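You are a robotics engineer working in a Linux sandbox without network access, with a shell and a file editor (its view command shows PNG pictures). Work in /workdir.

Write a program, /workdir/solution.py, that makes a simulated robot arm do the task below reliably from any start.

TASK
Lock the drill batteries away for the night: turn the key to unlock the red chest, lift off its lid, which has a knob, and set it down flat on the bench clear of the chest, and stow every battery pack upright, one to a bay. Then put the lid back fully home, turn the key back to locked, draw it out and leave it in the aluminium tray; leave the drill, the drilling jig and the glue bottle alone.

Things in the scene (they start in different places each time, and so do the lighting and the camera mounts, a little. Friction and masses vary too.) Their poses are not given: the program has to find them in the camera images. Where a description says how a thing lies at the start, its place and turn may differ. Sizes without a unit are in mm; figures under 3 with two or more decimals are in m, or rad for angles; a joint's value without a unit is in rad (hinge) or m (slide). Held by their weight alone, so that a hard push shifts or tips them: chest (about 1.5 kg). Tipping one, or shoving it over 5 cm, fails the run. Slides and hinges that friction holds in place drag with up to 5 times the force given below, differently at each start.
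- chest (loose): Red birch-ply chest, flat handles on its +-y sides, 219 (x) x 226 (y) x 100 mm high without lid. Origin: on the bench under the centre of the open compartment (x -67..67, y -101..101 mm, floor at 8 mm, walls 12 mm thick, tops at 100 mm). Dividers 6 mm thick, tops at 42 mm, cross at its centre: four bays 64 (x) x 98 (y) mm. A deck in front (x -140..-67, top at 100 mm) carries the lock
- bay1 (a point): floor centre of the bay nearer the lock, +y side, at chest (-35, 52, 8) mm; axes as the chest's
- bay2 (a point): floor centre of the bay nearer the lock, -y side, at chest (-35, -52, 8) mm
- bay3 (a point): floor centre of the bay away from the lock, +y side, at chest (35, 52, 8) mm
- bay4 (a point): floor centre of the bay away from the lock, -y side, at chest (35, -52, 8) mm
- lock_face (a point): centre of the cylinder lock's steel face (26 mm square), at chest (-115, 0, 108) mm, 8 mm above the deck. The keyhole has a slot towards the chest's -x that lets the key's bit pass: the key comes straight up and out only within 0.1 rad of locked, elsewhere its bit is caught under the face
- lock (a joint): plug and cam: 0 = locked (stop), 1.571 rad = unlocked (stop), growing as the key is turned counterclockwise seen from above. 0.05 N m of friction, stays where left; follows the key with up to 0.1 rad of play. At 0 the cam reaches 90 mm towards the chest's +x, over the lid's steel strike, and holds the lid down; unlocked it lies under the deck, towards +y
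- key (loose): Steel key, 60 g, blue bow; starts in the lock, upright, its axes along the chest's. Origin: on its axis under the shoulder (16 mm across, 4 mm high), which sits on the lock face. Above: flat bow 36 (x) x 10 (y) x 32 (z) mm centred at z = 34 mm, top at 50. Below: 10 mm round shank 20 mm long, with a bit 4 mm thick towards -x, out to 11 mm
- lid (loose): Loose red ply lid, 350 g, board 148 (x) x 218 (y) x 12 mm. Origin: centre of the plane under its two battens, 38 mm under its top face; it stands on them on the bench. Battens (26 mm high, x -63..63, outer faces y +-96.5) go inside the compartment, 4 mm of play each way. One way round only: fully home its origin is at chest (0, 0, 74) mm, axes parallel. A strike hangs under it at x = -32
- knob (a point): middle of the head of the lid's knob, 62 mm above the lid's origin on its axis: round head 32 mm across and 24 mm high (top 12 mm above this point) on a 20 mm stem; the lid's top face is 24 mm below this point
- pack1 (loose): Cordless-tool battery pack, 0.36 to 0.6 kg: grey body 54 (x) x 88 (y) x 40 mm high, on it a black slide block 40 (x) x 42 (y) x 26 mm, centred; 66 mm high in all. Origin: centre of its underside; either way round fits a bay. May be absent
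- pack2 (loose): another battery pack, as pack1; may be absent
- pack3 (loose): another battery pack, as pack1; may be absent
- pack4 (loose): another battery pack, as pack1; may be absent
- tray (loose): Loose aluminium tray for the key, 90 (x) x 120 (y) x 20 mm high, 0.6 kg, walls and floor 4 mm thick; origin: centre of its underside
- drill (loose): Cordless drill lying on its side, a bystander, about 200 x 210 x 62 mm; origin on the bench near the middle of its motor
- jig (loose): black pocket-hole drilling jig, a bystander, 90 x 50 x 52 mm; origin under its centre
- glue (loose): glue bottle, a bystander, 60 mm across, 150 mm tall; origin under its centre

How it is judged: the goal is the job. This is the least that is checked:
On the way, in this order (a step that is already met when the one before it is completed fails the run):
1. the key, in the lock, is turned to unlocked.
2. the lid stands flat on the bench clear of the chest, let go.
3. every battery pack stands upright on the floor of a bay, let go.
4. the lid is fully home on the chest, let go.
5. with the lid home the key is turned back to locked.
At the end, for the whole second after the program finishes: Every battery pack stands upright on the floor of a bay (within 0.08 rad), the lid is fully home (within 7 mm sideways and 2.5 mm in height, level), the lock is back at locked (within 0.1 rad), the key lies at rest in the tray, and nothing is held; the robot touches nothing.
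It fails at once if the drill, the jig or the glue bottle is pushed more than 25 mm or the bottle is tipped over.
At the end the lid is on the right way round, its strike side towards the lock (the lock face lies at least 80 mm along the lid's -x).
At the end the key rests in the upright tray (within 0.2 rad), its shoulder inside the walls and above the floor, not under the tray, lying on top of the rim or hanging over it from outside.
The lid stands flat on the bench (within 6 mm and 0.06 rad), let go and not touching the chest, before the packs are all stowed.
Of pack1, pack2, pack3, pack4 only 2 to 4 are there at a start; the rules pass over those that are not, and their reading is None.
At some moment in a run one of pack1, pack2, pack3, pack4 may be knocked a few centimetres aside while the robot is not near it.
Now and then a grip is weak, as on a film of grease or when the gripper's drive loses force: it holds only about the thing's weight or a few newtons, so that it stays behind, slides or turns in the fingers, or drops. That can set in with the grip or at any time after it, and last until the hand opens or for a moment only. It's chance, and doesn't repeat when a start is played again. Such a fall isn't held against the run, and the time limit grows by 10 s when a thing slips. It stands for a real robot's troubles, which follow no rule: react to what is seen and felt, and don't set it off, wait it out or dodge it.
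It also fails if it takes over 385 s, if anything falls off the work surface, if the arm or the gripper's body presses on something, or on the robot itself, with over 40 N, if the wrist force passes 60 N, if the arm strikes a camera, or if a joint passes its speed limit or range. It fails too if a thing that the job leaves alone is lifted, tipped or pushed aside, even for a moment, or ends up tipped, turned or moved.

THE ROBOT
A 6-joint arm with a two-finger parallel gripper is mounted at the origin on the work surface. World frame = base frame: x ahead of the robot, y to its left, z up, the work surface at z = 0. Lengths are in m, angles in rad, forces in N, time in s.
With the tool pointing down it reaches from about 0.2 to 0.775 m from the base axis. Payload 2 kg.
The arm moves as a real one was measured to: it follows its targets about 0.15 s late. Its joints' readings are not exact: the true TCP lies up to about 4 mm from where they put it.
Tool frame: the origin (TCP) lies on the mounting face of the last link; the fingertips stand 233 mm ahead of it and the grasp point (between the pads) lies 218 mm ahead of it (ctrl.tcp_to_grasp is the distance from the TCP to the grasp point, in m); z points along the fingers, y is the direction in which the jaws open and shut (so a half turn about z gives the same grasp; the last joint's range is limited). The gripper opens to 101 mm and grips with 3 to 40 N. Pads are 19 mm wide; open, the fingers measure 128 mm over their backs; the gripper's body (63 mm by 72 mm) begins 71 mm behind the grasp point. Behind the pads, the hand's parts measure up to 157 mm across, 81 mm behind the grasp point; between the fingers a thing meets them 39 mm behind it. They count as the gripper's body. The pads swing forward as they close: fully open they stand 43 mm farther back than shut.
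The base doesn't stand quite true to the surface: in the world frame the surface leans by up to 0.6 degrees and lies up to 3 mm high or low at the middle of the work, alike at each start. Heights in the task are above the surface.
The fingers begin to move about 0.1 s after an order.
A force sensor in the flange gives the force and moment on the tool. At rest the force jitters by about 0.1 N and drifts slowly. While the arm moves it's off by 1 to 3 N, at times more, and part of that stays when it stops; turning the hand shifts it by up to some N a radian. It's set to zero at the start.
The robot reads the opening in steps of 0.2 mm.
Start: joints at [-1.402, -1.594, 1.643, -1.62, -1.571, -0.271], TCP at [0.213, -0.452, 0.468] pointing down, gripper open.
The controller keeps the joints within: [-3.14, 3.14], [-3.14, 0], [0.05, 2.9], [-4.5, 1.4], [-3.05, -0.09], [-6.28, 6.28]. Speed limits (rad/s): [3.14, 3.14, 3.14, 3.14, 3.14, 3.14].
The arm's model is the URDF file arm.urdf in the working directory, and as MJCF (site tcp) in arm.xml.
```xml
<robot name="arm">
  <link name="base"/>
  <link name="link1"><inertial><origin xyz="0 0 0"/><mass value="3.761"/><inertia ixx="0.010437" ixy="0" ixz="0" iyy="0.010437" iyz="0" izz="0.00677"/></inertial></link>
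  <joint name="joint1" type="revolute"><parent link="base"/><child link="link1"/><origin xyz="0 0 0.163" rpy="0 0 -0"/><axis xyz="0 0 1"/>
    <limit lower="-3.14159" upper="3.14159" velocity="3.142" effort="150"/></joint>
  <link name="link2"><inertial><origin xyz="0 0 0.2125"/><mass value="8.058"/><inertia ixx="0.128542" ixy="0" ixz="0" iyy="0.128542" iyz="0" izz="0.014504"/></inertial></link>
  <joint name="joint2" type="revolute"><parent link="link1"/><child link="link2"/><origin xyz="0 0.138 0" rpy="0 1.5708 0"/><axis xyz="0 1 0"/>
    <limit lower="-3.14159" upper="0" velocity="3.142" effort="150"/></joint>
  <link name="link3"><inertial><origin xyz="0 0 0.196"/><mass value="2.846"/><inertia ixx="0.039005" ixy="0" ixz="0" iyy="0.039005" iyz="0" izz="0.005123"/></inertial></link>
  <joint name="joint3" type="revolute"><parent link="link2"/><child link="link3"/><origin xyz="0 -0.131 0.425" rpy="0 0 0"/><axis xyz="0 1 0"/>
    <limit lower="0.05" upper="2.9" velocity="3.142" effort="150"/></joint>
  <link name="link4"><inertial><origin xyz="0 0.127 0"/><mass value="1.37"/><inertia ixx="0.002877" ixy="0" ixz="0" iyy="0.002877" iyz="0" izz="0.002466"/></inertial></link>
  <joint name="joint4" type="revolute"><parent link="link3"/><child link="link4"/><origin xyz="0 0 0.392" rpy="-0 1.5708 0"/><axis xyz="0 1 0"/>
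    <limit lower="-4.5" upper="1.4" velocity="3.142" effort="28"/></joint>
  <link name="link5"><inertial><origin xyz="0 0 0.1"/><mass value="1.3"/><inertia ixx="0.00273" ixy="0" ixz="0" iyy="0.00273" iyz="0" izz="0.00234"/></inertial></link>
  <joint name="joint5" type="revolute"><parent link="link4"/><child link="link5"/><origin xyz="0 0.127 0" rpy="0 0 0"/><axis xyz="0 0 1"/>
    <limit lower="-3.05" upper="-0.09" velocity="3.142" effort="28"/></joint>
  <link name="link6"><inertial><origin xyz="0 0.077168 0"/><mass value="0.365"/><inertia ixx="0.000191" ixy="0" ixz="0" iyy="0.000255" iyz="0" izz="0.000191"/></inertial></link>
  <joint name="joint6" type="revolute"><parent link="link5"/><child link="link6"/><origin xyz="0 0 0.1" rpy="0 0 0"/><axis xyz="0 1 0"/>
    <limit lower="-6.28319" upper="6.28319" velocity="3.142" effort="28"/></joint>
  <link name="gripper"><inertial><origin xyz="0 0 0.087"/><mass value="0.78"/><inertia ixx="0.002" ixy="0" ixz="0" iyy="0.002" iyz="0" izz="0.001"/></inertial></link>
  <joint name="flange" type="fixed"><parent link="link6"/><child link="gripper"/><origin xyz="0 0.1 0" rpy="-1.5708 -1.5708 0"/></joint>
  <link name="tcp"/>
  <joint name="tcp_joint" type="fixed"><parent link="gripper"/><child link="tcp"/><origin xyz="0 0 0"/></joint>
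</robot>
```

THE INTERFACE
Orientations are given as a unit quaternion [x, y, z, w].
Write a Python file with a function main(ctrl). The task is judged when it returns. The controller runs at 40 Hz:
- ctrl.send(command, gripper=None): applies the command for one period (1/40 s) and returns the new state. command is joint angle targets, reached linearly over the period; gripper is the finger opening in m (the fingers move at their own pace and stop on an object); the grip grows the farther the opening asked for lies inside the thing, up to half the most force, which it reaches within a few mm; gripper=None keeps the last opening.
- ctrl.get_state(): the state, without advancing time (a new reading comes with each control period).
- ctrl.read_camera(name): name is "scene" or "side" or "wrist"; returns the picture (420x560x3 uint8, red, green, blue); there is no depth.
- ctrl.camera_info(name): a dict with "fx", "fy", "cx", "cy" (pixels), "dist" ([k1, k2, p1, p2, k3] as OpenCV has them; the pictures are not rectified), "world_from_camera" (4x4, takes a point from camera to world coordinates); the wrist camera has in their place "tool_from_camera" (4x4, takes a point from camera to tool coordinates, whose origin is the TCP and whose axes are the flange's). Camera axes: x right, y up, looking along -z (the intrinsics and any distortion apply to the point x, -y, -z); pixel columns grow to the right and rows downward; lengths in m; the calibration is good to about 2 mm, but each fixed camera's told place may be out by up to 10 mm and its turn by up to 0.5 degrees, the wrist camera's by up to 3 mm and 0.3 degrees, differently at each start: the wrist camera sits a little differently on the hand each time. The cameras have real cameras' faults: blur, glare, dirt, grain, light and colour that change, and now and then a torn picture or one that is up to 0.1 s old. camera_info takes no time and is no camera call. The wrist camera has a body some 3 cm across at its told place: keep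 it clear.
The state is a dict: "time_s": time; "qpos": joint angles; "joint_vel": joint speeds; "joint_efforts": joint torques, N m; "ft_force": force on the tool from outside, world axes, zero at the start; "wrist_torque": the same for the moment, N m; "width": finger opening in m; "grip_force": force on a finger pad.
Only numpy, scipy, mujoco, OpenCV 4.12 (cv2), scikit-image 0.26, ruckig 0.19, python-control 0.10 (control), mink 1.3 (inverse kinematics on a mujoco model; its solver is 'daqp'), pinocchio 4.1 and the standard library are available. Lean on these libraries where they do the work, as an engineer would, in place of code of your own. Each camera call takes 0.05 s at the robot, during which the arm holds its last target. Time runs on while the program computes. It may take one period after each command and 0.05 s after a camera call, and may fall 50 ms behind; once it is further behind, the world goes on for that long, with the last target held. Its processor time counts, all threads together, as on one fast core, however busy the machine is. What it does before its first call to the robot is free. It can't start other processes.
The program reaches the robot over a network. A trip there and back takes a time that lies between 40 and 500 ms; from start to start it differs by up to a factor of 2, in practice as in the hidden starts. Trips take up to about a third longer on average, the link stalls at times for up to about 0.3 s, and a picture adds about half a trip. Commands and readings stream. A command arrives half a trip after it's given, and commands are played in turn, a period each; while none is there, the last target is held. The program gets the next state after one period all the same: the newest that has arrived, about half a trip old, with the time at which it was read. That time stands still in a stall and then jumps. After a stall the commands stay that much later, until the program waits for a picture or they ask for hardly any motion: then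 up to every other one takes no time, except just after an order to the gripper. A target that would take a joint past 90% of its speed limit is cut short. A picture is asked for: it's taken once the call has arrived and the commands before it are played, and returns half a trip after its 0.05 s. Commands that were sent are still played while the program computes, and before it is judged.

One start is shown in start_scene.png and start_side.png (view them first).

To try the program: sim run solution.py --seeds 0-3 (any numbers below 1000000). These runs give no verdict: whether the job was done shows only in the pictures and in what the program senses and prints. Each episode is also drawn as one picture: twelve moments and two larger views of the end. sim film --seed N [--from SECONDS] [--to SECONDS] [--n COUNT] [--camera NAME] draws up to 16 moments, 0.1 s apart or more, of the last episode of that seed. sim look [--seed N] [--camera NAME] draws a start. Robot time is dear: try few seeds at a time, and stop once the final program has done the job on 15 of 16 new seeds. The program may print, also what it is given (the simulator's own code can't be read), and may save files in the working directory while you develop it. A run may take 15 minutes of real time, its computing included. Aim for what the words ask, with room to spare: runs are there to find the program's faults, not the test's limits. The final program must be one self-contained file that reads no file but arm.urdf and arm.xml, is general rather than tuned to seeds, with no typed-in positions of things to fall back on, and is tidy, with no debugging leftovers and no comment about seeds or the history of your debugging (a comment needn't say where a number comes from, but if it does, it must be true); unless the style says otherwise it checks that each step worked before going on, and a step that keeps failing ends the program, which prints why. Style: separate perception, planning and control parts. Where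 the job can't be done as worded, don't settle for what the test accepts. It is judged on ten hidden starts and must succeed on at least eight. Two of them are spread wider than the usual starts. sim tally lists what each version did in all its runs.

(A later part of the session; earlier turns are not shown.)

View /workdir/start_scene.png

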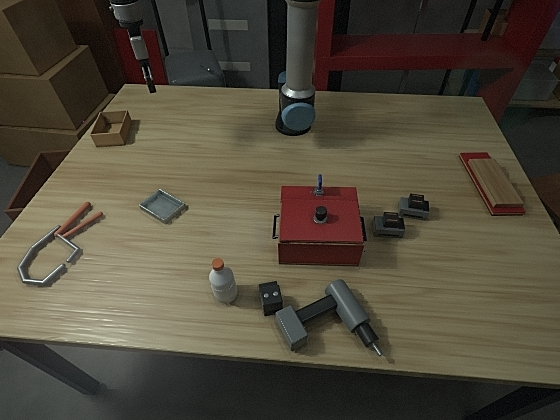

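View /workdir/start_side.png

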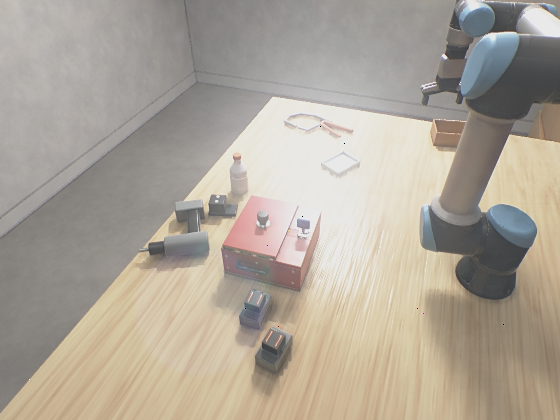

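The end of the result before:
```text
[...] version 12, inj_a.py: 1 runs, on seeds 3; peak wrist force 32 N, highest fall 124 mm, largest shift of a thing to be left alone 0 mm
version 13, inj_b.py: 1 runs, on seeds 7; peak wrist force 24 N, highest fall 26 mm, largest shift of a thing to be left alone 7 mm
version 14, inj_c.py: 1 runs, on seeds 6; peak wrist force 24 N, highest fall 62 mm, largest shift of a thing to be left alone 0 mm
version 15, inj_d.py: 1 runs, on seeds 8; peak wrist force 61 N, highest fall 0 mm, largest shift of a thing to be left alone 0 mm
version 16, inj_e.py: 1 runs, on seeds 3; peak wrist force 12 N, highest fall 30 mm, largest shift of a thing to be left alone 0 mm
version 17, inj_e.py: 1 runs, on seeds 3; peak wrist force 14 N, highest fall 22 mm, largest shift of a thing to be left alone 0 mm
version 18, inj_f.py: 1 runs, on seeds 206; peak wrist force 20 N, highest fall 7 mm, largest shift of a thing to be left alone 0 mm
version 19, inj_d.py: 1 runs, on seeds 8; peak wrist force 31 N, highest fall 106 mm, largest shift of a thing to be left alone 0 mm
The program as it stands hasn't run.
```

```bash
cd /workdir && cat src/a_base.py src/c_plan.py
```

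```bash
cd /workdir && sed -n 1,400p src/b_perc.py
```

```bash
cd /workdir && sed -n 400,750p src/b_perc.py
```

```text
"""Lock the drill batteries away: unlock the chest, stow the packs, close it, leave the key in the tray.

The parts, in order: geometry, perception, planning, control, the job.
Units are m, rad, N and s; a "frame" is a 4x4 matrix from a thing's coordinates to the world's.
"""
import itertools
from dataclasses import dataclass
from functools import cache, cached_property

import cv2
import mujoco
import numpy as np
from scipy.ndimage import gaussian_filter1d
from scipy.spatial.transform import Rotation

cv2.setNumThreads(1)


class Failure(Exception):
    """A step did not work; the text says why."""


# ======================================================================================
# Geometry
# ======================================================================================

UP = np.array([0.0, 0.0, 1.0])

# Points of the things, in their own coordinates.
CHEST_TOP = 0.100
DIVIDER_TOP = 0.042
BAYS = [np.array([x, y, 0.008]) for x in (0.035, -0.035) for y in (-0.052, 0.052)]
LOCK_FACE = np.array([-0.115, 0.0, 0.108])
LID_HOME = np.array([0.0, 0.0, 0.074])
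LID_TOP = 0.038
KNOB = np.array([0.0, 0.0, 0.062])
BOW = np.array([0.0, 0.0, 0.034])
PACK_TOP = 0.066
TRAY_TOP = 0.020
TRAY_FLOOR = 0.004
GLUE_TOP = 0.150
UNLOCKED = np.pi / 2

# The hand.
FINGERTIP = 0.233
GRASP_POINT = 0.218
FULL_OPENING = 0.101
FINGER_LINK = 0.055


def frame(position=(0, 0, 0), yaw=0.0):
    T = np.eye(4)
    T[:2, :2] = [[np.cos(yaw), -np.sin(yaw)], [np.sin(yaw), np.cos(yaw)]]
    T[:3, 3] = position
    return T


def turned(rotvec, position=(0, 0, 0)):
    T = frame(position)
    T[:3, :3] = cv2.Rodrigues(np.asarray(rotvec, float))[0]
    return T


def nudged(T, step):
    """T shifted by step[:3] and turned about its own origin by step[3:], in the outer axes."""
    out = turned(step[3:], T[:3, 3] + step[:3])
    out[:3, :3] = out[:3, :3] @ T[:3, :3]
    return out


def raised(T, height):
    return frame(UP * height) @ T


def levelled(T):
    return frame(T[:3, 3], yaw_of(T))


def apply(T, points):
    return np.asarray(points, float) @ T[:3, :3].T + T[:3, 3]


def inverse(T):
    return np.linalg.inv(T)


def yaw_of(T):
    return np.arctan2(T[1, 0] - T[0, 1], T[0, 0] + T[1, 1])


def tilt_of(T):
    return np.arccos(np.clip(T[2, 2], -1, 1))


def wrap(angle, period=2 * np.pi):
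    return (angle + period / 2) % period - period / 2


def angle_between(A, B):
    """Size of the turn from one frame to another."""
    return np.linalg.norm(cv2.Rodrigues(A[:3, :3].T @ B[:3, :3])[0])


def gap(a, b):
    """Horizontal distance between two points."""
    return np.hypot(a[0] - b[0], a[1] - b[1])


def box(x, y, z):
    """Lower and upper corner of a box given in mm; a single number means plus and minus that."""
    spans = [(-s, s) if np.isscalar(s) else s for s in (x, y, z)]
    return np.array(spans, float).T / 1000


def corners(bounds):
    return np.array(list(itertools.product(*bounds.T)))


def surface_points(boxes, spacing=0.015):
    points = []
    for low, high in boxes:
        axes = [np.linspace(a, b, 2 + int((b - a) / spacing)) for a, b in zip(low, high)]
        block = np.array(list(itertools.product(*axes)))
        points.append(block[(np.isclose(block, low) | np.isclose(block, high)).any(1)])
    return np.vstack(points)


def distances(points, obstacles):
    """Signed distance from each point to the nearest obstacle, an obstacle being (frame, boxes)."""
    least = np.full(points.shape[:-1], np.inf)
    for T, boxes in obstacles:
        local = apply(inverse(T), points)
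        for low, high in boxes:
            beyond = np.abs(local - (low + high) / 2) - (high - low) / 2
            signed = np.linalg.norm(np.maximum(beyond, 0), axis=-1) + np.minimum(beyond.max(-1), 0)
            least = np.minimum(least, signed)
    return least


def pad_setback(opening):
    """How much farther back than shut the pads stand at an opening: they swing on a circle."""
    shut = 0.058
    swing = np.arcsin(min(np.sin(shut) + max(opening, 0) / 2 / FINGER_LINK, 1))
    return FINGER_LINK * (np.cos(shut) - np.cos(swing))


# The hand frame has its origin at the grasp point, z up along the hand, the jaws along y and the
# camera towards +x, so that frame(point, yaw) is a hand pointing straight down.
TOOL_IN_HAND = turned([np.pi, 0, 0], UP * GRASP_POINT)


# ======================================================================================
# Planning
# ======================================================================================

# Boxes for keeping clear of things.
HANDLES = [box((-85, 25), (113, 143), (40, 90)), box((-85, 25), (-143, -113), (40, 90))]
KEY_IN_LOCK = box((-135, -95), 20, (100, 158))
CHEST_BLOCK = box((-140, 79), 113, (0, 100))
LID_BLOCKS = [box((-72, 76), 109, (0, 38)), box(16, 16, (38, 74))]
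TRAY_BLOCK = box(45, 60, (0, 20))
GLUE_BLOCK = box(40, 40, (0, 150))
ARM_BASE = box(110, 110, (0, 400))
BENCH_TOP = box(2000, 2000, (-500, 0))

MOST_LEAN = 0.87
CRUISE_HEIGHT = 0.2
SPARE = 0.012  # how much wider than a fallen thing the fingers open


@cache
def hand_points(opening):
    """Points on the fingers, their knuckles, the body, the camera and the wrist, in the hand frame."""
    half, tip = 500 * opening, 1000 * (GRASP_POINT - FINGERTIP + pad_setback(opening))
    side = surface_points([box(9.5, (half, half + 13.5), (tip, tip + 34)),
                           box(14, (half + 10, half + 28), (tip + 50, tip + 66))], 0.01)
    rest = surface_points([box(32, 36, (71, 218)), box((60, 100), (-8, 32), (138, 178)),
                           box(48, 48, (218, 360))], 0.025)
    return np.vstack([side, side * [1, -1, 1], rest])


def look_pose(target, yaw, height, aside=0.0):
    """The hand, `height` above the target, with the target in the clear part of the wrist picture."""
    return frame(target[:3], yaw) @ frame([0.3 * height - 0.03, aside, height])


def survey_poses(inner, outer):
    """Poses that look outwards over the near and the far bench, at these azimuths in degrees."""
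    stops = [(0.32, azimuth, 0.44) for azimuth in inner] + [(0.53, azimuth, 0.39) for azimuth in outer]
    return [frame(yaw=np.radians(azimuth)) @ frame([radius, 0, height], np.pi)
            for radius, azimuth, height in stops]


def between(start, goal, share):
    """The frame a share of the way from one to another."""
    turn = cv2.Rodrigues(goal[:3, :3] @ start[:3, :3].T)[0].ravel()
    return nudged(start, share * np.append(goal[:3, 3] - start[:3, 3], turn))


def detour_round_base(start, goal):
    """No waypoint, or one that keeps a straight move from passing close to the arm's own axis."""
    middle = between(start, goal, 0.5)
    radius = np.hypot(*middle[:2, 3])
    if radius > 0.85 * min(np.hypot(*start[:2, 3]), np.hypot(*goal[:2, 3]), 0.36):
        return []
    middle[:2, 3] *= 0.36 / radius
    return [middle]


def plan_carry(start, goal, points, obstacles, vias, floor, margin=0.018):
    """Waypoints from a hand frame to one above the goal: low, short, and clear of the obstacles.

    `points` outline the hand and its load, in the hand frame; `vias` are places it may pass by."""
    def radius(T):
        return np.hypot(*T[:2, 3])

    lowest = min(apply(T, points)[:, 2].min() - T[2, 3] for T in (start, goal))
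    options = []
    for via in [None, *vias]:
        stops = [start, goal]
        if via is not None:
            first, second = gap(start[:, 3], via), gap(via, goal[:, 3])
            stops.insert(1, between(start, goal, first / (first + second + 1e-9)))
            stops[1][:2, 3] = via[:2]
        length = sum(gap(a[:, 3], b[:, 3]) for a, b in zip(stops, stops[1:]))
        for height in floor + margin - lowest + np.arange(0.001, 0.2, 0.01):
            if height > max(start[2, 3], goal[2, 3]) - 0.001 or height > CRUISE_HEIGHT + 0.05:
                options.append((length + 8 * height, [raised(T, height - T[2, 3]) for T in stops]))
    for _, route in sorted(options, key=lambda option: option[0]):
        passed = (between(a, b, share) for a, b in zip(route, route[1:])
                  for share in np.linspace(1, 0, 2 + int(gap(a[:, 3], b[:, 3]) / 0.025)))
        if all(radius(T) > 0.22 and distances(apply(T, points), obstacles).min() > margin for T in passed):
            return route
    raise Failure("there is no clear way to carry it")


def choose_spot(outline, yaw, near, bare_bench, obstacles, room):
    """The place closest to `near` where the outline lies on bare bench with `room` all round."""
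    grid, free = bare_bench
    spots = grid.xy[::4, ::4].reshape(-1, 2)
    radius = np.linalg.norm(spots, axis=1)
    spots = spots[(radius > 0.31) & (radius < 0.66) & (spots[:, 0] > 0.12)]
    points = spots[:, None] + apply(frame(yaw=yaw), outline)[:, :2]
    cells = np.clip(np.round((points - grid.low) / grid.cell), 0, np.array(free.shape[::-1]) - 1).astype(int)
    points = np.concatenate([points, np.full((*points.shape[:2], 1), 0.01)], -1)
    clearance = np.minimum(free[cells[..., 1], cells[..., 0]] - 0.01, distances(points, obstacles)).min(1)
    best = np.argmin(np.linalg.norm(spots - near[:2], axis=1) + 10 * np.maximum(room - clearance, 0))
    if clearance[best] < 0.02:
        raise Failure("there is no free place on the bench")
    return frame([*spots[best], 0], yaw)


def lid_side(chest, packs):
    """A point beside the chest, away from the packs: the lid gets there low, without crossing the key."""
    side = np.sign(sum(apply(inverse(chest), pack[:3, 3])[1] for pack in packs)) or 1.0
    return apply(chest, [-0.1, -0.3 * side, 0])


def choose_bay(empty, packs_left, pack_in_chest_frame):
    """Of as many bays as are needed on the pack's side, the farthest: no pack passes over another."""
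    side = np.sign(pack_in_chest_frame[1]) or 1.0
    ranked = sorted(empty, key=lambda k: (-side * BAYS[k][1], -BAYS[k][0]))
    return ranked[:max(packs_left, 1)][-1]


def retreat(hand):
    """Waypoints that draw the hand back along its own axis and stand it upright above everything."""
    back = hand @ frame(UP * 0.05)
    up = raised(back, max(CRUISE_HEIGHT - back[2, 3], 0.0))
    return [back, between(up, levelled(up), 0.3), levelled(up)]


def hand_room(hand, openings, obstacles):
    """Least distance from the hand, at each of these openings, to the obstacles."""
    return distances(apply(hand, np.vstack([hand_points(opening) for opening in openings])), obstacles).min()


def grasps_on(thing, grips, own_boxes, obstacles):
    """Ways to grip a thing that lies anyhow, as (hand frame, size), where the hand fits.

    A grip is (centre, index of the axis across which the jaws close, size), in the thing's frame."""
    found = []
    for centre, axis, size in grips:
        jaws = thing[:3, axis]
        if abs(jaws[2]) > 0.6:
            continue
        up = (UP - jaws[2] * jaws) / np.sqrt(1 - jaws[2] ** 2)
        upright = frame(apply(thing, centre))
        upright[:3, :3] = np.column_stack([np.cross(jaws, up), jaws, up])
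        square = np.arctan2(thing[:3, 2] @ upright[:3, 0], thing[:3, 2] @ up)
        for lean, flip in itertools.product((0, square, 0.4, -0.4, 0.8, -0.8), (0, np.pi)):
            for back in (-0.004, 0.0, 0.004, 0.008, 0.012):
                hand = upright @ turned([0, lean, 0]) @ frame(UP * (back - pad_setback(size)), flip)
                if (tilt_of(hand) < MOST_LEAN and hand_room(hand, [size + 0.004], [(thing, own_boxes)]) > 0.0015
                        and hand_room(hand, [size, size + SPARE], obstacles) > 0.001
                        and hand_room(hand @ frame(UP * 0.03), [size + SPARE], obstacles) > 0.001):
                    found.append((hand, size))
                    break
    return found


def plan_drag(key, obstacles):
    """For a key with no room round it: shut-hand frames on its bow, each with a shift into the open."""
    outline = apply(key, surface_points(KEY.solids, 0.01))
    raised_things = [(T, [solid for solid in boxes if apply(T, solid)[1, 2] > outline[:, 2].min() + 0.009])
                     for T, boxes in obstacles]
    shifts = [apply(frame(yaw=yaw), [0.04, 0, 0]) for yaw in np.arange(16) * np.pi / 8]
    shifts = [shift for shift in shifts if distances(outline + shift / 2, raised_things).min() > -0.001]
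    if not shifts:
        return []
    shift = max(shifts, key=lambda shift: distances(apply(key, BOW) + shift, raised_things))
    hands = [frame(apply(key, BOW) + UP * (0.005 + 0.01 * lean), yaw) @ turned([0, lean, 0])
             @ frame(UP * (FINGERTIP - GRASP_POINT)) for lean in (0, 0.35, 0.7) for yaw in np.arange(8) * np.pi / 4]
    return [(hand, shift) for hand in hands
            if min(hand_room(frame(k * shift) @ hand, [0.0], obstacles) for k in (0, 1)) > 0.003]


def key_rests(tray):
    """Key frames just above the tray's floor: lying along it, or leaning so as to topple along it.

    The bow is always rolled well over, as square on its edge it would stay balanced."""
    def rolls(angle):
        return angle, -angle, np.pi + angle, np.pi - angle

    rests = []
    for way in (np.pi / 2, -np.pi / 2):
        along = tray @ frame(UP * TRAY_FLOOR, way)
        for roll, height in [(roll, 0.022) for roll in rolls(0.75)] + [(np.pi / 2, 0.012), (-np.pi / 2, 0.012)]:
            rests.append(along @ turned([0, np.pi / 2, 0], [-0.016, 0, height]) @ frame(yaw=roll))
        for lean, roll in itertools.product((0.75, 0.55, 0.35), rolls(1.0)):
            rests.append(along @ turned([0, lean, 0], [-0.036, 0, 0.010]) @ frame(UP * 0.020, roll))
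    return rests


def plan_key_release(tray, in_hand, opening, hand_now, obstacles, bystanders):
    """(hand frame, key frame) pairs for leaving the key: flattest key, then camera uppermost, first."""
    options = [(rest @ inverse(in_hand), rest) for rest in key_rests(tray)]
    options = [(hand, rest) for hand, rest in options
               if tilt_of(hand) < MOST_LEAN and hand_room(hand, [opening], obstacles) > 0.003
               and hand_room(hand, [opening], bystanders) > 0.015]
    return sorted(options, key=lambda option: -tilt_of(option[1]) - 0.1 * option[0][2, 0]
                  + 0.01 * angle_between(option[0], hand_now))


def plan_key_grasp(key, hand_now, obstacles):
    """(hand frame, size) pairs for a loose key, the most upright hand first."""
    options = grasps_on(key, [(BOW, 0, 0.036), (BOW, 1, 0.010)], KEY.solids, obstacles)
    return sorted(options, key=lambda option: tilt_of(option[0]) + 0.02 * angle_between(option[0], hand_now))


def plan_pack_grasp(pack, hand_now, obstacles):
    """(hand frame, size) pairs for a pack that lies anyhow, those from nearest its top first."""
    grips = [(UP * 0.055, 1, 0.042), (UP * 0.055, 0, 0.040), (UP * 0.02, 0, 0.054), (UP * 0.02, 2, 0.040)]
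    return sorted(grasps_on(pack, grips, PACK.solids, obstacles),
                  key=lambda option: tilt_of(inverse(pack) @ option[0]) + 0.3 * tilt_of(option[0])
                  + 0.02 * angle_between(option[0], hand_now))


def plan_pack_rest(spot, pack, grasp, size, obstacles):
    """(hand frame, pack frame) pairs for setting a pack down at a spot, upright if the lean allows."""
    lying = [frame()] + [turned([0, way * np.pi / 2, 0], [-way * 0.03, 0, 0.027]) for way in (1, -1)]
    lying += [turned([way * np.pi / 2, 0, 0], [0, way * 0.03, 0.044]) for way in (1, -1)]
    rests = [spot @ frame(yaw=yaw) @ rest for rest in lying for yaw in np.arange(8) * np.pi / 4]
    options = [(rest @ inverse(pack) @ grasp, rest) for rest in rests]
    options = [(hand, rest) for hand, rest in options
               if tilt_of(hand) < MOST_LEAN + 0.05 and hand_room(hand, [size + SPARE], obstacles) > 0.004]
    return sorted(options, key=lambda option: tilt_of(option[1]) + 0.1 * angle_between(option[0], grasp))
```

```text
# ======================================================================================
# Perception
# ======================================================================================

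# Colour mixes (of red, green, blue) that make one material stand out.
MIXES = {"red": (1, -2, 1), "blue": (-0.5, -0.5, 1), "orange": (1, 0, -1), "grey": (-1, 0, 1),
         "light": (1 / 3, 1 / 3, 1 / 3), "warm": (1, 0, -0.4)}


class Camera:
    """Lens and mount of a camera; the mount is a frame in the tool (wrist) or the world (fixed)."""

    def __init__(self, info):
        self.focal = np.array([info["fx"], info["fy"]])
        self.centre = np.array([info["cx"], info["cy"]])
        self.dist = np.array(info["dist"], float)
        told = info["tool_from_camera"] if "tool_from_camera" in info else info["world_from_camera"]
        self.mount = np.array(told, float) @ np.diag([1.0, -1, -1, 1])

    def pixels(self, points):
        """Pixels of points in camera coordinates, and whether the lens model holds there."""
        xy = points[..., :2] / np.maximum(points[..., 2:], 1e-3)
        r2 = (xy ** 2).sum(-1, keepdims=True)
        k1, k2, p1, p2, k3 = self.dist
        r = np.minimum(r2, 1.0)
        x, y = xy[..., :1], xy[..., 1:]
        bent = xy * (1 + r * (k1 + r * (k2 + r * k3)))
        if p1 or p2:
            bent += np.concatenate([2 * p1 * x * y + p2 * (r2 + 2 * x * x),
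                                    p1 * (r2 + 2 * y * y) + 2 * p2 * x * y], -1)
        return bent * self.focal + self.centre, points[..., 2] > 0.02


class View:
    """One picture with the place it was taken from. A wrist view knows what the hand hides."""

    def __init__(self, image, camera, carrier=np.eye(4), opening=None):
        self.image, self.camera, self.carrier, self.opening = image, camera, carrier, opening

    @property
    def frame(self):
        return self.carrier @ self.camera.mount

    def project(self, points):
        return self.camera.pixels(apply(inverse(self.frame), points))

    @cached_property
    def colour(self):
        return cv2.GaussianBlur(self.image.astype(np.float32), (0, 0), 0.8)

    @cached_property
    def clear(self):
        """1 where the picture shows the scene, 0 on the hand and the picture's border."""
        mask = np.zeros(self.image.shape[:2], np.uint8)
        mask[3:-3, 3:-3] = 1
        if self.opening is not None:
            half, tip = 500 * self.opening, 1000 * (FINGERTIP - pad_setback(self.opening))
            finger = corners(box(10, (half - 1, half + 16), (tip - 42, tip + 1)))
            link = np.vstack([corners(box(13, (half + 1, half + 30), (tip - 50, tip - 42))),
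                              corners(box(15, (3, 45), (115, 135)))])
            body = corners(box(27, 80, (100, 125)))
            for part in (finger, link, body):
                for side in (1, -1):
                    uv, _ = self.camera.pixels(apply(inverse(self.camera.mount), part * [1, side, 1]))
                    cv2.fillConvexPoly(mask, cv2.convexHull(uv.astype(np.int32)), 0)
        return mask

    @cached_property
    def cues(self):
        """Maps, 0 to 1, of what is red, blue, and dull (grey or black rather than wood)."""
        warmth = tint(self.colour, "orange")
        wood = max(np.percentile(warmth[(self.clear > 0) & (redness(self.colour) < 0.5)], 75), 0.25)
        dull = np.clip(1.6 - 2 * warmth / wood, 0, 1) * (self.colour.min(-1) < 240)
        maps = {"red": redness(self.colour), "blue": blueness(self.colour), "dull": dull}
        return {name: cv2.GaussianBlur((cue * self.clear).astype(np.float32), (0, 0), 1.5)
                for name, cue in maps.items()}

    @cached_property
    def edge_directions(self):
        """Edge strength (0 to 1) times the cosine and the sine of twice the edge's direction."""
        gx, gy = (cv2.Sobel(np.sqrt(self.colour + 4), -1, *order) / 8 for order in ((1, 0), (0, 1)))
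        xx, yy, xy = (gx * gx).sum(-1), (gy * gy).sum(-1), (gx * gy).sum(-1)
        return np.dstack([yy - xx, -2 * xy]) * (self.clear / (xx + yy + 0.1))[..., None].astype(np.float32)

    def cells(self, uv):
        """Row and column indices of pixels, those outside the picture moved onto its border."""
        rows, cols = self.clear.shape
        return np.clip(uv[..., 1] + 0.5, 0, rows - 1).astype(int), np.clip(uv[..., 0] + 0.5, 0, cols - 1).astype(int)

    def shows(self, points):
        uv, ahead = self.project(points)
        return ahead & (self.clear[self.cells(uv)] > 0)


class Grid:
    """A map of a horizontal rectangle: columns run along x, rows along y."""

    def __init__(self, low, high, cell):
        self.low, self.cell = np.array(low[:2], float), cell
        self.xy = np.stack(np.meshgrid(np.arange(low[0], high[0], cell),
                                       np.arange(low[1], high[1], cell)), -1)

    @classmethod
    def around(cls, centre, radius, cell):
        return cls(np.array(centre[:2]) - radius, np.array(centre[:2]) + radius, cell)

    def rectify(self, view, height):
        """The view's colours as they would lie on the plane at this height, and where it has any."""
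        T = inverse(view.frame).astype(np.float32)
        points = self.xy.astype(np.float32) @ T[:3, :2].T + (T[:3, 2] * np.float32(height) + T[:3, 3])
        uv, ahead = view.camera.pixels(points)
        uv = np.clip(uv, -9, 9999).astype(np.float32)
        seen = (cv2.remap(view.clear, uv, None, cv2.INTER_NEAREST) > 0) & ahead
        return cv2.remap(view.colour, uv, None, cv2.INTER_LINEAR), seen

    def average(self, views, height, measure):
        """Mean over the views of measure(colours), and where any view sees the plane."""
        total = count = 0
        for view in views:
            colours, seen = self.rectify(view, height)
            total, count = total + measure(colours) * seen, count + seen
        return (total / np.maximum(count, 1)).astype(np.float32), count > 0

    def stencil(self, radius, yaw):
        """Coordinates, in a thing turned by yaw, of the cells of a square patch around it."""
        n = int(radius / self.cell)
        x, y = np.meshgrid(*[np.arange(-n, n + 1) * self.cell] * 2)
        return np.cos(yaw) * x + np.sin(yaw) * y, np.cos(yaw) * y - np.sin(yaw) * x

    def inside(self, x, y, half_x, half_y):
        """A soft-edged mask of a rectangle, for a stencil's coordinates."""
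        depth = np.minimum(half_x - np.abs(x), half_y - np.abs(y))
        return np.clip(depth / self.cell + 0.5, 0, 1).astype(np.float32)

    def peaks(self, scores, yaws, least, apart, most):
        """The best (score, xy, yaw) in a stack of score maps, one map to a yaw."""
        best, which = np.max(scores, 0), np.argmax(scores, 0)
        found = []
        while len(found) < most and best.max() > least:
            row, col = np.unravel_index(best.argmax(), best.shape)
            found.append((float(best[row, col]), self.xy[row, col], yaws[which[row, col]]))
            cv2.circle(best, (int(col), int(row)), int(apart / self.cell), -1e9, -1)
        return found


def mix(colours, name):
    return colours @ np.array(MIXES[name], np.float32)


def tint(colours, name):
    """A colour mix as a share of the brightness."""
    return mix(colours, name) / (mix(colours, "light") + 12)


def redness(colours):
    return np.clip((tint(colours, "red") - 0.08) / 0.17, 0, 1) * (tint(colours, "orange") > 0.1)


def blueness(colours):
    return np.clip((tint(colours, "blue") - 0.12) / 0.2, 0, 1)


def mean_under(image, kernel):
    return cv2.filter2D(image, -1, kernel / kernel.sum(), borderType=cv2.BORDER_CONSTANT)


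# ---- edge models ---------------------------------------------------------------------

class Shape:
    """A thing as points along its edges, as solid boxes, and as patches of a known colour."""

    def __init__(self, *solids, centre=(0, 0, 0)):
        self.solids, self.centre = solids, np.array(centre, float)
        self.rows, self.patches = [], []

    def edge(self, a, b, outward, normal, colour=None, weight=1.0, outline=False, strip=0.0, spacing=0.005):
        """An edge of a face that has more of `colour` than what lies beside it (None: any contrast).

        An outline edge counts only while the face beyond it is turned away from the camera.
        With `strip` it is the middle line of a strip that wide, which glare cannot shift."""
        a, b = np.array(a, float), np.array(b, float)
        length = np.linalg.norm(b - a)
        count = max(1, round(length / spacing))
        for share in (np.arange(count) + 0.5) / count:
            self.rows.append((a + share * (b - a), (b - a) / length, outward, normal,
                              MIXES.get(colour, (0, 0, 0)), weight, outline, strip))
        return self

    def patch(self, points, cue, weight):
        """Points at which a picture should show a cue or, with a negative weight, should not."""
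        self.patches.append((np.array(points, float), cue, weight))
        return self

    def face(self, bounds, axis=2, side=1, inward=False, **look):
        """The four edges of one face of a box; inward if the face surrounds them, like a rim."""
        unit = np.eye(3)
        for across, along in itertools.permutations([k for k in range(3) if k != axis]):
            for end in (0, 1):
                a = np.zeros(3)
                a[axis], a[across], a[along] = bounds[side, axis], bounds[end, across], bounds[0, along]
                b = a + unit[along] * (bounds[1, along] - bounds[0, along])
                outward = unit[across] * (2 * end - 1) * (-1 if inward else 1)
                self.edge(a, b, outward, unit[axis] * (2 * side - 1), **look)
        return self

    def faces(self, bounds, **look):
        for axis, side in itertools.product(range(3), (0, 1)):
            self.face(bounds, axis, side, **look)
        return self

    def disc(self, radius, height, **look):
        ring = [np.array([np.cos(a), np.sin(a), 0]) for a in np.linspace(0, 2 * np.pi, 25)]
        for a, b in zip(ring, ring[1:]):
            self.edge(a * radius + UP * height, b * radius + UP * height, (a + b) / 2, UP, **look)
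        return self

    @cached_property
    def table(self):
        vectors = [(name, float, 3) for name in ("point", "along", "outward", "normal", "mix")]
        return np.array(self.rows, vectors + [("weight", float), ("outline", bool), ("strip", float)])

    def hides(self, T, eye, points):
        """Which world points the solids, placed at T, hide from the eye."""
        local = inverse(T)
        start = apply(local, points)
        ray = apply(local, eye) - start
        ray[np.abs(ray) < 1e-9] = 1e-9
        hidden = np.zeros(len(points), bool)
        for low, high in self.solids:
            t = np.stack([(low + 3e-4 - start) / ray, (high - 3e-4 - start) / ray])
            enter, leave = t.min(0).max(1), t.max(0).min(1)
            hidden |= (enter < leave) & (leave > 0) & (enter < 1)
        return hidden


def chest_shape(lid_off):
    shape = Shape(box((-140, -67), 113, (0, 100)), box((67, 79), 113, (0, 100)),
                  box(67, (101, 113), (0, 100)), box(67, (-113, -101), (0, 100)),
                  box(79, 113, (0, 8)), box(67, 3, (0, 42)), box(3, 101, (0, 42)))
    shape.edge((-0.140, -0.11, CHEST_TOP), (-0.140, 0.11, CHEST_TOP), (-1, 0, 0), UP, "red")
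    for side in (1, -1):
        shape.edge((-0.138, 0.113 * side, CHEST_TOP), (-0.075, 0.113 * side, CHEST_TOP),
                   (0, side, 0), UP, "red", spacing=0.0025)
    if lid_off:
        shape.face(box(67, 101, (0, 100)), inward=True)
        shape.face(box(67, 3.4, (0, 42)), colour="light", weight=0.4)
        shape.face(box(3.4, 101, (0, 42)), colour="light", weight=0.4)
    return shape


def lid_shape():
    board = box((-72, 76), 109, (26, 38))
    shape = Shape(board, box(11, 11, (38, 74)), box(63, (84, 96.5), (0, 26)), box(63, (-96.5, -84), (0, 26)),
                  centre=KNOB)
    shape.face(board, colour="red").disc(0.0155, 0.074, weight=0.5)
    spread = [(x, y, LID_TOP) for x in (-0.06, 0, 0.064) for y in (-0.097, -0.05, 0.05, 0.097)]
    knob = [(x, y, 0.074) for x in (-0.008, 0.008) for y in (-0.008, 0.008)]
    return shape.patch(spread, "red", 1.0).patch(knob, "dull", 0.5)


def key_shape():
    bow, shank = box(16.8, 4.4, (19, 49.2)), box(4.5, 4.5, (-19, 18))
    shape = Shape(bow, shank, centre=BOW).faces(bow, colour="blue", outline=True, spacing=0.003)
    shape.faces(shank, outline=True, weight=0.5, spacing=0.003)
    shape.patch([(x, 0, z) for x in (-0.013, 0, 0.013) for z in (0.023, 0.045)], "blue", 1.0)
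    shape.patch([(0, 0, z) for z in (-0.015, -0.006, 0.002, 0.01)], "dull", 0.3)
    return shape.patch([(0, 0, z) for z in (-0.015, -0.006, 0.002)], "blue", -0.5)


def pack_shape():
    shape = Shape(box(26, 43, (1, 39)), box(19.7, 20.7, (39, 65.7)), centre=(0, 0, 0.03))
    shape.faces(box(26.3, 43.3, (0.7, 39.3)), outline=True, weight=0.5)
    shape.faces(box(19.7, 20.7, (39.5, 65.7)), outline=True, weight=0.5)
    for x in (-0.012, 0.012):
        shape.edge((x, -0.013, PACK_TOP), (x, 0.013, PACK_TOP), (1, 0, 0), UP, "warm", strip=0.0035,
                   spacing=0.001)
    body, block = corners(box(18, 35, (9, 31))), corners(box(12, 13, (47, 59)))
    return shape.patch(np.vstack([body, block]), "dull", 0.6)


def tray_shape():
    shape = Shape(box(45, 60, (0, 4)), box(45, (56, 60), (0, 20)), box(45, (-60, -56), (0, 20)),
                  box((41, 45), 60, (0, 20)), box((-45, -41), 60, (0, 20)))
    shape.face(box(45, 60, (0, 20)), colour="grey")
    return shape.face(box(45, 60, (0, 20)), weight=0.5).face(box(41, 56, (0, 20)), weight=0.5)


SHUT_CHEST, OPEN_CHEST = chest_shape(False), chest_shape(True)
LID, KEY, PACK, TRAY = lid_shape(), key_shape(), pack_shape(), tray_shape()

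# How far a fit may be expected to move a thing: x, y, z, and turns about x, y, z.
LEVEL = np.array([0.02, 0.02, 0.01, 0.004, 0.004, 0.3])
ON_PLANE = np.array([0.02, 0.02, 0.0002, 0.001, 0.001, 0.3])
FREE = np.array([0.02, 0.02, 0.02, 0.3, 0.3, 0.3])
MOUNT_SLACK = np.array([0.003, 0.003, 0.003, 0.005, 0.005, 0.005])


@dataclass
class Fit:
    """A thing's frame, and the share of its edge points in view that the pictures bear out."""
    shape: Shape
    frame: np.ndarray
    slack: np.ndarray
    support: float = 0.0
    points: int = 0


def edges_in_sight(table, facing, beyond):
    """Which edge points count, given how far their own face and the next are turned to the camera."""
    return np.where(table["outline"], (facing > 0.04) & (beyond <= 0.04), facing > 0.1)


def match_edges(view, shape, T, hiders, reach):
    """Look up to `reach` pixels across each visible edge point for the edge in the picture.

    Returns the points (world), their normals in the picture, offsets, weights and trust (0..1)."""
    table, eye = shape.table, view.frame[:3, 3]
    sight = apply(inverse(T), eye) - table["point"]
    sight /= np.linalg.norm(sight, axis=1, keepdims=True)
    table = table[edges_in_sight(table, (table["normal"] * sight).sum(1), (table["outward"] * sight).sum(1))]
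    points = apply(T, table["point"])
    use = view.shows(points)
    for other, where in [(shape, T), *hiders]:
        use &= ~other.hides(where, eye, points)
    if use.sum() < 3:
        return None
    points, table = points[use], table[use]
    uv, ahead, beside = view.project(np.stack(
        [points] + [points + 1e-3 * table[name] @ T[:3, :3].T for name in ("along", "outward")]))[0]
    tangent = ahead - uv
    tangent /= np.linalg.norm(tangent, axis=1, keepdims=True) + 1e-9
    across = tangent[:, ::-1] * [1, -1]
    pixels_per_mm = ((beside - uv) * across).sum(1)
    across *= np.sign(pixels_per_mm)[:, None]

    pad = 12
    line = uv[:, None] + np.arange(-reach - pad, reach + pad + 1)[:, None] * across[:, None]
    profile = sum(cv2.remap(view.colour, (line + k * tangent[:, None]).astype(np.float32), None,
                            cv2.INTER_LINEAR, borderMode=cv2.BORDER_REPLICATE) for k in (-1.5, 0, 1.5)) / 3
    mixed = np.einsum("nsc,nc->ns", profile, table["mix"])
    strength = np.where(table["mix"].any(1)[:, None], -np.gradient(mixed, axis=1),
                        np.linalg.norm(np.gradient(profile, axis=1), axis=2))
    strips = table["strip"] > 0
    if strips.any():
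        sigma = max(1.0, 550 * np.median((table["strip"] * np.abs(pixels_per_mm))[strips]))
        ridge = gaussian_filter1d(mixed[strips] - mixed[strips].mean(1, keepdims=True), sigma, order=2)
        strength[strips] = -0.5 * sigma ** 2 * ridge

    before, middle, after = (strength[:, pad + k:pad + k + 2 * reach + 1] for k in (-1, 0, 1))
    offsets = np.arange(-reach, reach + 1)
    merit = np.where((middle >= before) & (middle >= after), middle, 0)
    merit = merit * np.exp(-0.5 * (offsets / (0.6 * reach)) ** 2)
    at = np.arange(len(points)), merit.argmax(1)
    bend = np.minimum(before[at] - 2 * middle[at] + after[at], -1e-6)
    offset = offsets[at[1]] + np.clip(0.5 * (before[at] - after[at]) / bend, -0.5, 0.5)
    noise = 1.0 + 0.015 * profile[:, pad:-pad].mean((1, 2))
    trust = np.clip(middle[at] / noise - 0.7, 0, 1) * (merit[at] > 0)
    return points, across, offset, table["weight"], trust


def fit_shapes(fits, views, hiders=(), reaches=(10, 7, 5, 3, 3, 2), calibrate=False):
    """Move the fits' frames until their edges lie on the pictures' (robust Gauss-Newton).

    With `calibrate` the mount of the views' camera is adjusted along with them."""
    slack = np.concatenate([f.slack for f in fits] + [MOUNT_SLACK] * calibrate)
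    moved = np.zeros(len(slack))
    for reach in reaches:
        jacobians, offsets, weights = [], [], []
        for k, fit in enumerate(fits):
            others = [(f.shape, f.frame) for f in fits if f is not fit] + list(hiders)
            agreed = total = 0.0
            fit.points = 0
            for view in views:
                match = match_edges(view, fit.shape, fit.frame, others, reach)
                if match is None:
                    continue
                points, across, offset, weight, trust = match
                uv = view.project(points[None] + np.vstack([np.zeros(3), 1e-4 * np.eye(3)])[:, None])[0]
                slope = ((uv[1:] - uv[0]) * across).sum(2).T / 1e-4
                J = np.zeros((len(points), len(slack)))
                J[:, 6 * k:6 * k + 6] = np.hstack([slope, np.cross(points - fit.frame[:3, 3], slope)])
                if calibrate:
                    R = view.carrier[:3, :3]
                    J[:, -6:] = -np.hstack([slope @ R, np.cross(points - view.frame[:3, 3], slope) @ R])
                jacobians.append(J)
                offsets.append(offset)
                weights.append(weight * trust)
                agreed += (weight * trust * (np.abs(offset) < 1.3)).sum()
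                total += weight.sum()
                fit.points += len(points)
            fit.support = agreed / max(total, 1e-9)
        if not jacobians:
            break
        J, offset, weight = np.vstack(jacobians), np.concatenate(offsets), np.concatenate(weights)
        step = np.zeros(len(slack))
        for scale in np.array([1.0, 0.5, 0.25, 0.25]) * reach:
            w = 0.3 * weight / (1 + ((offset - J @ step) / scale) ** 2)
            step = np.linalg.solve(J.T @ (w[:, None] * J) + np.diag(slack ** -2.0),
                                   J.T @ (w * offset) - moved / slack ** 2)
        moved += step
```

```text
        moved += step
        for k, fit in enumerate(fits):
            fit.frame = nudged(fit.frame, step[6 * k:6 * k + 6])
        if calibrate:
            views[0].camera.mount = nudged(views[0].camera.mount, step[-6:])
    return fits


def fit_shape(shape, guess, slack, views, hiders=(), **options):
    return fit_shapes([Fit(shape, guess, slack)], views, hiders, **options)[0]


# ---- finding things without a first guess --------------------------------------------

BENCH = ((0.0, -0.72), (0.92, 0.72))


def find_chest(views):
    """The closed chest: a red rectangle of its size with the blue key at one end."""
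    grid = Grid(*BENCH, 0.005)
    red, _ = grid.average(views, CHEST_TOP + 0.006, redness)
    blue, _ = grid.average(views, LOCK_FACE[2] + BOW[2], blueness)
    yaws = np.radians(np.arange(0, 360, 6))
    scores = []
    for yaw in yaws:
        x, y = grid.stencil(0.21, yaw)
        top = grid.inside(x + 0.0305, y, 0.1095, 0.113)
        surround = grid.inside(x + 0.0305, y, 0.135, 0.138) - top
        key = grid.inside(x - LOCK_FACE[0], y, 0.022, 0.015)
        scores.append(mean_under(red, top) - mean_under(red, surround) + mean_under(blue, key))
    found = grid.peaks(scores, yaws, 0.45, 0.2, 1)
    if not found:
        raise Failure("the chest is not to be seen")
    _, xy, yaw = found[0]
    return frame([*xy, 0], yaw)


def find_pack_tops(view, grid, height):
    """(score, frame) of packs whose tops lie near this height: two orange strips on black."""
    colours, seen = grid.rectify(view, height)
    warm, orange = np.sqrt(colours[..., 0] + 4), tint(colours, "orange")
    yaws = np.radians(np.arange(0, 180, 12))
    border = int(0.027 / grid.cell)
    scores = []
    for yaw in yaws:
        x, y = grid.stencil(0.027, yaw)
        top = grid.inside(x, y, 0.018, 0.019)
        strips = cv2.GaussianBlur(grid.inside(np.abs(x) - 0.012, y, 0.0017, 0.015), (0, 0), 0.001 / grid.cell)
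        pattern = top * (strips - (top * strips).sum() / top.sum())
        spread = np.sqrt(np.maximum(mean_under(warm ** 2, top) - mean_under(warm, top) ** 2, 0) + 0.05)
        pattern /= np.sqrt((pattern ** 2).sum() * top.sum())
        scores.append(cv2.filter2D(warm, -1, pattern) / spread * (cv2.filter2D(orange, -1, pattern) > 0.02))
    whole = cv2.erode(seen.astype(np.uint8), np.ones((border + 4, border + 4), np.uint8))
    return [(score, frame([*xy, height - PACK_TOP], yaw))
            for score, xy, yaw in grid.peaks(np.array(scores) * whole, yaws, 0.5, 0.04, 8)]


def find_trays(views):
    """Candidates for the tray, best first: a rectangle of its size that is greyer than the wood."""
    grid = Grid(*BENCH, 0.004)
    grey, seen = grid.average(views, TRAY_TOP, lambda colours: tint(colours, "grey"))
    light, _ = grid.average(views, TRAY_TOP, lambda colours: mix(colours, "light"))
    wood = np.median(grey[seen])
    metal = np.clip((grey - wood) / max(-0.7 * wood, 0.05), 0, 1) * seen
    metal = (metal * (light > 0.35 * np.median(light[seen]))).astype(np.float32)
    yaws = np.radians(np.arange(0, 180, 7.5))
    scores = []
    for yaw in yaws:
        x, y = grid.stencil(0.1, yaw)
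        top = grid.inside(x, y, 0.045, 0.060)
        scores.append(mean_under(metal, top) - mean_under(metal, grid.inside(x, y, 0.061, 0.076) - top))
    return [(score, frame([*xy, 0], yaw)) for score, xy, yaw in grid.peaks(scores, yaws, 0.15, 0.08, 5)]


def find_tray(views, height):
    fits = [fit_shape(TRAY, raised(guess, height), ON_PLANE, views, reaches=(6, 4, 3, 2))
            for _, guess in find_trays(views)]
    best = max(fits, key=lambda fit: fit.support, default=None)
    if best is None or best.support < 0.4:
        raise Failure("the tray is not to be seen")
    return best.frame


def find_packs(views, height):
    """Frames of the upright packs on the bench, best seen first."""
    fits = []
    for view in views:
        eye, axis = view.frame[:3, 3], view.frame[:3, 2]
        grid = Grid.around(eye - axis * eye[2] / axis[2], 0.62 * eye[2], 0.002)
        for _, guess in find_pack_tops(view, grid, height + PACK_TOP):
            fits.append(fit_shape(PACK, guess, ON_PLANE, [view], reaches=(4, 3, 2)))
    packs = []
    for fit in sorted(fits, key=lambda fit: -fit.support * fit.points):
        if fit.support > 0.62 and all(gap(fit.frame[:, 3], other[:, 3]) > 0.045 for other in packs):
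            packs.append(fit.frame)
    return packs


def find_glue(views):
    """The glue bottle by its orange cap above a pale body, or None."""
    def cap(colours):
        return np.clip((tint(colours, "orange") - 0.6) / 0.3, 0, 1) * (colours[..., 1] > 1.2 * colours[..., 2])

    grid = Grid(*BENCH, 0.005)
    orange, _ = grid.average(views, GLUE_TOP - 0.008, cap)
    grey, seen = grid.average(views, 0.06, lambda colours: tint(colours, "grey"))
    pale = np.clip(1 - grey / min(np.median(grey[seen]), -0.05), 0, 1) * seen
    score = cv2.blur(orange, (4, 4)) * cv2.blur(pale.astype(np.float32), (7, 7))
    found = grid.peaks([score], [0.0], 0.08, 0.1, 1)
    return frame([*found[0][1], 0]) if found else None


def find_bare_bench(views, height):
    """A grid, and for each cell the distance to the nearest one that does not look like wood."""
    grid = Grid(*BENCH, 0.005)
    unlike, count = 0.0, 0
    for view in views:
        colours, seen = grid.rectify(view, height + 0.01)
        if not seen.any():
            continue
        wood = np.median(colours[seen], 0)
        dark = mix(colours, "light") < 0.33 * mix(wood, "light")
        grey = (tint(colours, "orange") < 0.45 * tint(wood, "orange")) & (colours.max(-1) < 240)
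        unlike, count = unlike + (dark | grey | (redness(colours) > 0.8)) * seen, count + seen
    taken = cv2.medianBlur(((unlike > 0.5 * count) | (count == 0)).astype(np.uint8), 5)
    return grid, cv2.distanceTransform(1 - taken, cv2.DIST_L2, 5) * grid.cell


def find_clutter(bare_bench, known):
    """Boxes, as high as the drill, over whatever else than the known things is on the bench."""
    grid, free = bare_bench
    taken = grid.xy[(free == 0) & (np.linalg.norm(grid.xy, axis=2) < 0.9)]
    taken = taken[distances(np.column_stack([taken, np.full(len(taken), 0.01)]), known) > 0.035]
    tiles = np.floor(taken / 0.05) @ [1000, 1]
    groups = [taken[tiles == tile] for tile in np.unique(tiles)]
    return [np.array([[*group.min(0) - 0.005, 0], [*group.max(0) + 0.005, 0.065]])
            for group in groups if len(group) > 5]


def best_fit(shape, guesses, slack, views, hiders=(), enough=0.8, **options):
    """The best supported of the fits from several guesses; stops at one that is good enough."""
    best = None
    for guess in guesses:
        fit = fit_shape(shape, guess, slack, views, hiders, **options)
        if best is None or fit.support > best.support:
            best = fit
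        if best.support > enough:
            break
    return best


def measure_key_angle(view, chest):
    """The angle at which the bow's outline best covers the blue, or None if no key is in the lock."""
    angles, matches = np.arange(-0.3, UNLOCKED + 0.3, 0.02), []
    col, row = view.project(apply(chest, LOCK_FACE + BOW))[0].astype(int) - 70
    blue = cv2.getRectSubPix(view.cues["blue"], (141, 141), (col + 70.0, row + 70.0))
    for angle in angles:
        uv = view.project(apply(chest @ frame(LOCK_FACE, angle), corners(KEY.solids[0])))[0] - [col, row]
        outline = np.zeros(blue.shape, np.uint8)
        cv2.fillConvexPoly(outline, cv2.convexHull((16 * uv).astype(np.int32)), 1, shift=4)
        matches.append((blue * outline).sum() / np.sqrt((blue ** 2).sum() * outline.sum() + 1e-6))
    return angles[np.argmax(matches)] if max(matches) > 0.55 else None


def measure_in_hand(view, shape, expected):
    """Where a held thing is in the hand's frame, or None. The pads leave it free to slide and swing."""
    view = View(view.image, view.camera, TOOL_IN_HAND, view.opening)
    spin = 0.3 if shape is LID else 0.005
    slack = np.array([0.01, 0.02, 0.01, 0.005, 0.3, spin])
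    guesses = [turned([0, swing, twist], [0, 0, -slide]) @ expected
               for swing in (0, 0.15, -0.15, 0.35, -0.35) for slide in (0, 0.007, 0.014)
               for twist in ((0, 0.2, -0.2) if shape is LID and not swing else (0,))]
    fit = best_fit(shape, guesses, slack, [view], enough=0.7, reaches=(14, 9, 6, 4, 3, 2))
    return fit.frame if fit.support > 0.5 else None


def bay_of(pack, chest):
    """The index of the bay on whose floor the pack stands upright, or None."""
    local = inverse(chest) @ pack
    if tilt_of(local) < 0.06 and abs(wrap(yaw_of(local), np.pi)) < 0.2:
        for k, bay in enumerate(BAYS):
            if np.abs(local[:3, 3] - bay).max() < 0.0075:
                return k
    return None


def find_stowed(view, chest):
    """The frames of the packs that stand in the bays, by the bay's index."""
    slack = np.array([0.005, 0.005, 0.001, 0.02, 0.02, 0.1])
    tops = find_pack_tops(view, Grid.around(chest[:3, 3], 0.13, 0.0015), chest[2, 3] + BAYS[0][2] + PACK_TOP)
    fits = [fit_shape(PACK, top, slack, [view], [(OPEN_CHEST, chest)], reaches=(5, 4, 3, 2)) for _, top in tops]
    found = [(bay_of(fit.frame, chest), fit.frame) for fit in fits if fit.support > 0.7]
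    return {bay: pack for bay, pack in found if bay is not None}


# ---- finding things that have fallen -------------------------------------------------

def place_all(rotations, centres, points):
    """Points given about a shape's centre, for many poses at once: [pose, point, xyz]."""
    return points.astype(np.float32) @ rotations.transpose(0, 2, 1) + centres[:, None]


def likeness(shape, rotations, centres, views, blur=None):
    """How much the views look like the shape in each pose: by colour and, given `blur`, by edges."""
    score = np.zeros(len(centres))
    table = shape.table[::max(1, len(shape.table) // 90) | 1]
    for view in views:
        T = inverse(view.frame).astype(np.float32)
        R, c = T[:3, :3] @ rotations, centres @ T[:3, :3].T + T[:3, 3]
        for points, cue, weight in shape.patches:
            uv, _ = view.camera.pixels(place_all(R, c, points - shape.centre))
            score += weight * view.cues[cue][view.cells(uv)].mean(1)
        if blur:
            points = place_all(R, c, table["point"] - shape.centre)
            sight = -points / np.linalg.norm(points, axis=2, keepdims=True)
            along, outward, normal = (place_all(R, 0 * c, table[name]) for name in ("along", "outward", "normal"))
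            seen = edges_in_sight(table, (normal * sight).sum(2), (outward * sight).sum(2))
            dx, dy = (along[..., k] * points[..., 2] - along[..., 2] * points[..., k] for k in (0, 1))
            directions = cv2.GaussianBlur(view.edge_directions, (0, 0), blur) * np.sqrt(blur)
            cos, sin = np.moveaxis(directions[view.cells(view.camera.pixels(points)[0])], -1, 0)
            agreement = (cos * (dx * dx - dy * dy) + sin * 2 * dx * dy) / (dx * dx + dy * dy + 1e-12)
            score += 1.5 * (agreement * seen).sum(1) / np.maximum(seen.sum(1), 10)
    return score / len(views)


def hunt(shape, rotations, centres, views, obstacles, hiders=()):
    """The best fit of a thing near any of many seed poses, by an annealed random search.

    Poses that reach into the obstacles count against themselves."""
    random = np.random.default_rng(0)
    rotations, centres = rotations.astype(np.float32), centres.astype(np.float32)
    outline = np.vstack([surface_points(shape.solids, 0.06), shape.centre]) - shape.centre
    size = np.linalg.norm(outline, axis=1).max()
    keep = np.argsort(-likeness(shape, rotations, centres, views))[:12000]
    rotations, centres = rotations[keep], centres[keep]

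    def merit(R, c, blur):
        score = likeness(shape, R, c, views, blur)
        best = np.argsort(-score)[:2500]
        depth = -distances(place_all(R[best], c[best], outline), obstacles).min(1)
        score[best] += 10 - 40 * np.clip(depth - 0.004, 0, 0.02)
        return score

    for blur, stride, count in ((5, 0.006, 150), (4, 0.005, 80), (3, 0.004, 50), (3, 0.003, 30),
                                (2, 0.002, 20), (2, 0.0015, 12), (1.5, 0.001, 8)):
        order, keep = np.argsort(-merit(rotations, centres, blur)), []
        marks = place_all(rotations, centres, corners(box(1, 1, 1))[[0, 3, 5]] * 500 * size)
        while len(order) and len(keep) < count:
            keep.append(order[0])
            order = order[np.abs(marks[order] - marks[order[0]]).max((1, 2)) > 0.007]
        rotations, centres = rotations[keep], centres[keep]
        if count > 8:
            copies = 2400 // count
            steps = random.normal(size=(len(keep), copies, 6)) * stride * random.random((len(keep), copies, 1))
            steps[:, 0] = 0
            steps = steps.reshape(-1, 6)
            turns = Rotation.from_rotvec(steps[:, 3:] * 2 / size).as_matrix()
            rotations = (turns @ np.repeat(rotations, copies, 0)).astype(np.float32)
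            centres = (np.repeat(centres, copies, 0) + steps[:, :3]).astype(np.float32)

    fits = []
    for R, c in zip(rotations, centres):
        guess = frame(c - R @ shape.centre)
        guess[:3, :3] = Rotation.from_matrix(R).as_matrix()
        fits.append(fit_shape(shape, guess, FREE / 2, views, hiders, reaches=(7, 5, 4, 3, 2)))
    R = np.array([fit.frame[:3, :3] for fit in fits], np.float32)
    c = np.array([apply(fit.frame, shape.centre) for fit in fits], np.float32)
    return fits[np.argmax(merit(R, c, 1.5) + [fit.support for fit in fits])]


def cue_spots(views, cue, around, radius, heights, cell, most):
    """The points of a block of space at which the views agree best on a cue, and how well."""
    xy = Grid.around(around, radius, cell).xy.reshape(-1, 2)
    points = np.vstack([np.column_stack([xy, np.full(len(xy), height)]) for height in heights])
    score = np.mean([view.cues[cue][view.cells(view.project(points)[0])] for view in views], 0)
    best = np.argsort(-score)[:most]
    return points[best], score[best]


def find_blue_spot(views, floor):
    """Roughly where on the bench the key's bow lies."""
    grid = Grid(*BENCH, 0.004)
    blue = cv2.blur(grid.average(views, floor + 0.01, blueness)[0], (4, 4))
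    found = grid.peaks([blue], [0.0], 0.15, 0.1, 1)
    if not found:
        raise Failure("the key is nowhere to be seen")
    return np.append(found[0][1], floor)


def every_pairing(rotations, centres):
    return np.tile(rotations, (len(centres), 1, 1)), np.repeat(centres, len(rotations), 0)


def spun(tilts, yaws):
    """Rotation matrices: each of the tilts (rotation vectors) followed by each of the yaws."""
    return np.array([(frame(yaw=yaw) @ turned(tilt))[:3, :3] for tilt in tilts for yaw in yaws])


def hunt_lid(views, last, floor, obstacles):
    """A fallen lid. It cannot have spun far, which tells its two long sides apart."""
    xy = Grid.around(last[:3, 3], 0.16, 0.008).xy.reshape(-1, 2)
    knobs = np.vstack([np.column_stack([xy, np.full(len(xy), floor + z)]) for z in np.arange(0.06, 0.2, 0.012)])
    ring = 0.04 * np.array([[np.cos(a), np.sin(a), -0.9] for a in np.arange(6) * np.pi / 3])
    score = sum(view.cues["dull"][view.cells(view.project(knobs)[0])]
                * view.cues["red"][view.cells(view.project(knobs[:, None] + ring)[0])].mean(1) for view in views)
    tilts = [(x, y, 0) for x in (0, 0.2, -0.2, 0.45, -0.45) for y in (0, 0.25, -0.25, 0.55, -0.55)]
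    rotations = spun(tilts, yaw_of(last) + np.arange(-1.2, 1.21, 0.15))
    seeds = every_pairing(rotations, knobs[np.argsort(-score)[:60]] - UP * 0.012)
    return hunt(LID, *seeds, views, obstacles)


def hunt_key(views, around, radius, floor, obstacles):
    """A key that lies somewhere, or None if nothing blue is there."""
    spots, score = cue_spots(views, "blue", around, radius, floor + np.arange(0.005, 0.165, 0.005), 0.005, 12)
    if score[0] < 0.4:
        return None
    tilts = [(np.pi / 2, 0, 0), (1.2, 0, 0), (1.9, 0, 0), (0, np.pi / 2, 0), (0, 1.3, 0), (0, 0, 0)]
    return hunt(KEY, *every_pairing(spun(tilts, np.radians(np.arange(0, 360, 12))), spots), views, obstacles)


def lies_flat(key):
    return abs(key[2, 1]) > 0.8


def laid_flat(key):
    """The key's frame, levelled about its bow: pictures show the slope of so small a thing poorly."""
    shank = np.append(key[:2, 2], 0) / np.hypot(*key[:2, 2])
    face = UP * np.sign(key[2, 1])
    flat = frame(apply(key, BOW) - shank * BOW[2])
    flat[:3, :3] = np.column_stack([np.cross(face, shank), face, shank])
    return flat


def hunt_pack(views, around, floor, obstacles, hiders):
    """A pack that stands, leans or lies on the bench, or in or on the chest."""
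    spots, score = cue_spots(views, "dull", around, 0.17, floor + np.arange(0.028, 0.145, 0.011), 0.009, 6000)
    spots = spots[(score > 0.45) & (distances(spots, obstacles) > 0.012)][:900]
    if not len(spots):
        return None
    leaning = [(0.45, 0, 0), (0, 0.55, 0), (0, 1.05, 0), (0, np.pi / 2, 0), (np.pi / 2, 0, 0)]
    rotations = np.vstack([spun([(0, 0, 0), (np.pi, 0, 0)], np.radians(np.arange(0, 180, 15))),
                           spun(leaning, np.radians(np.arange(0, 360, 15)))])
    return hunt(PACK, *every_pairing(rotations, spots), views, obstacles, hiders)
```

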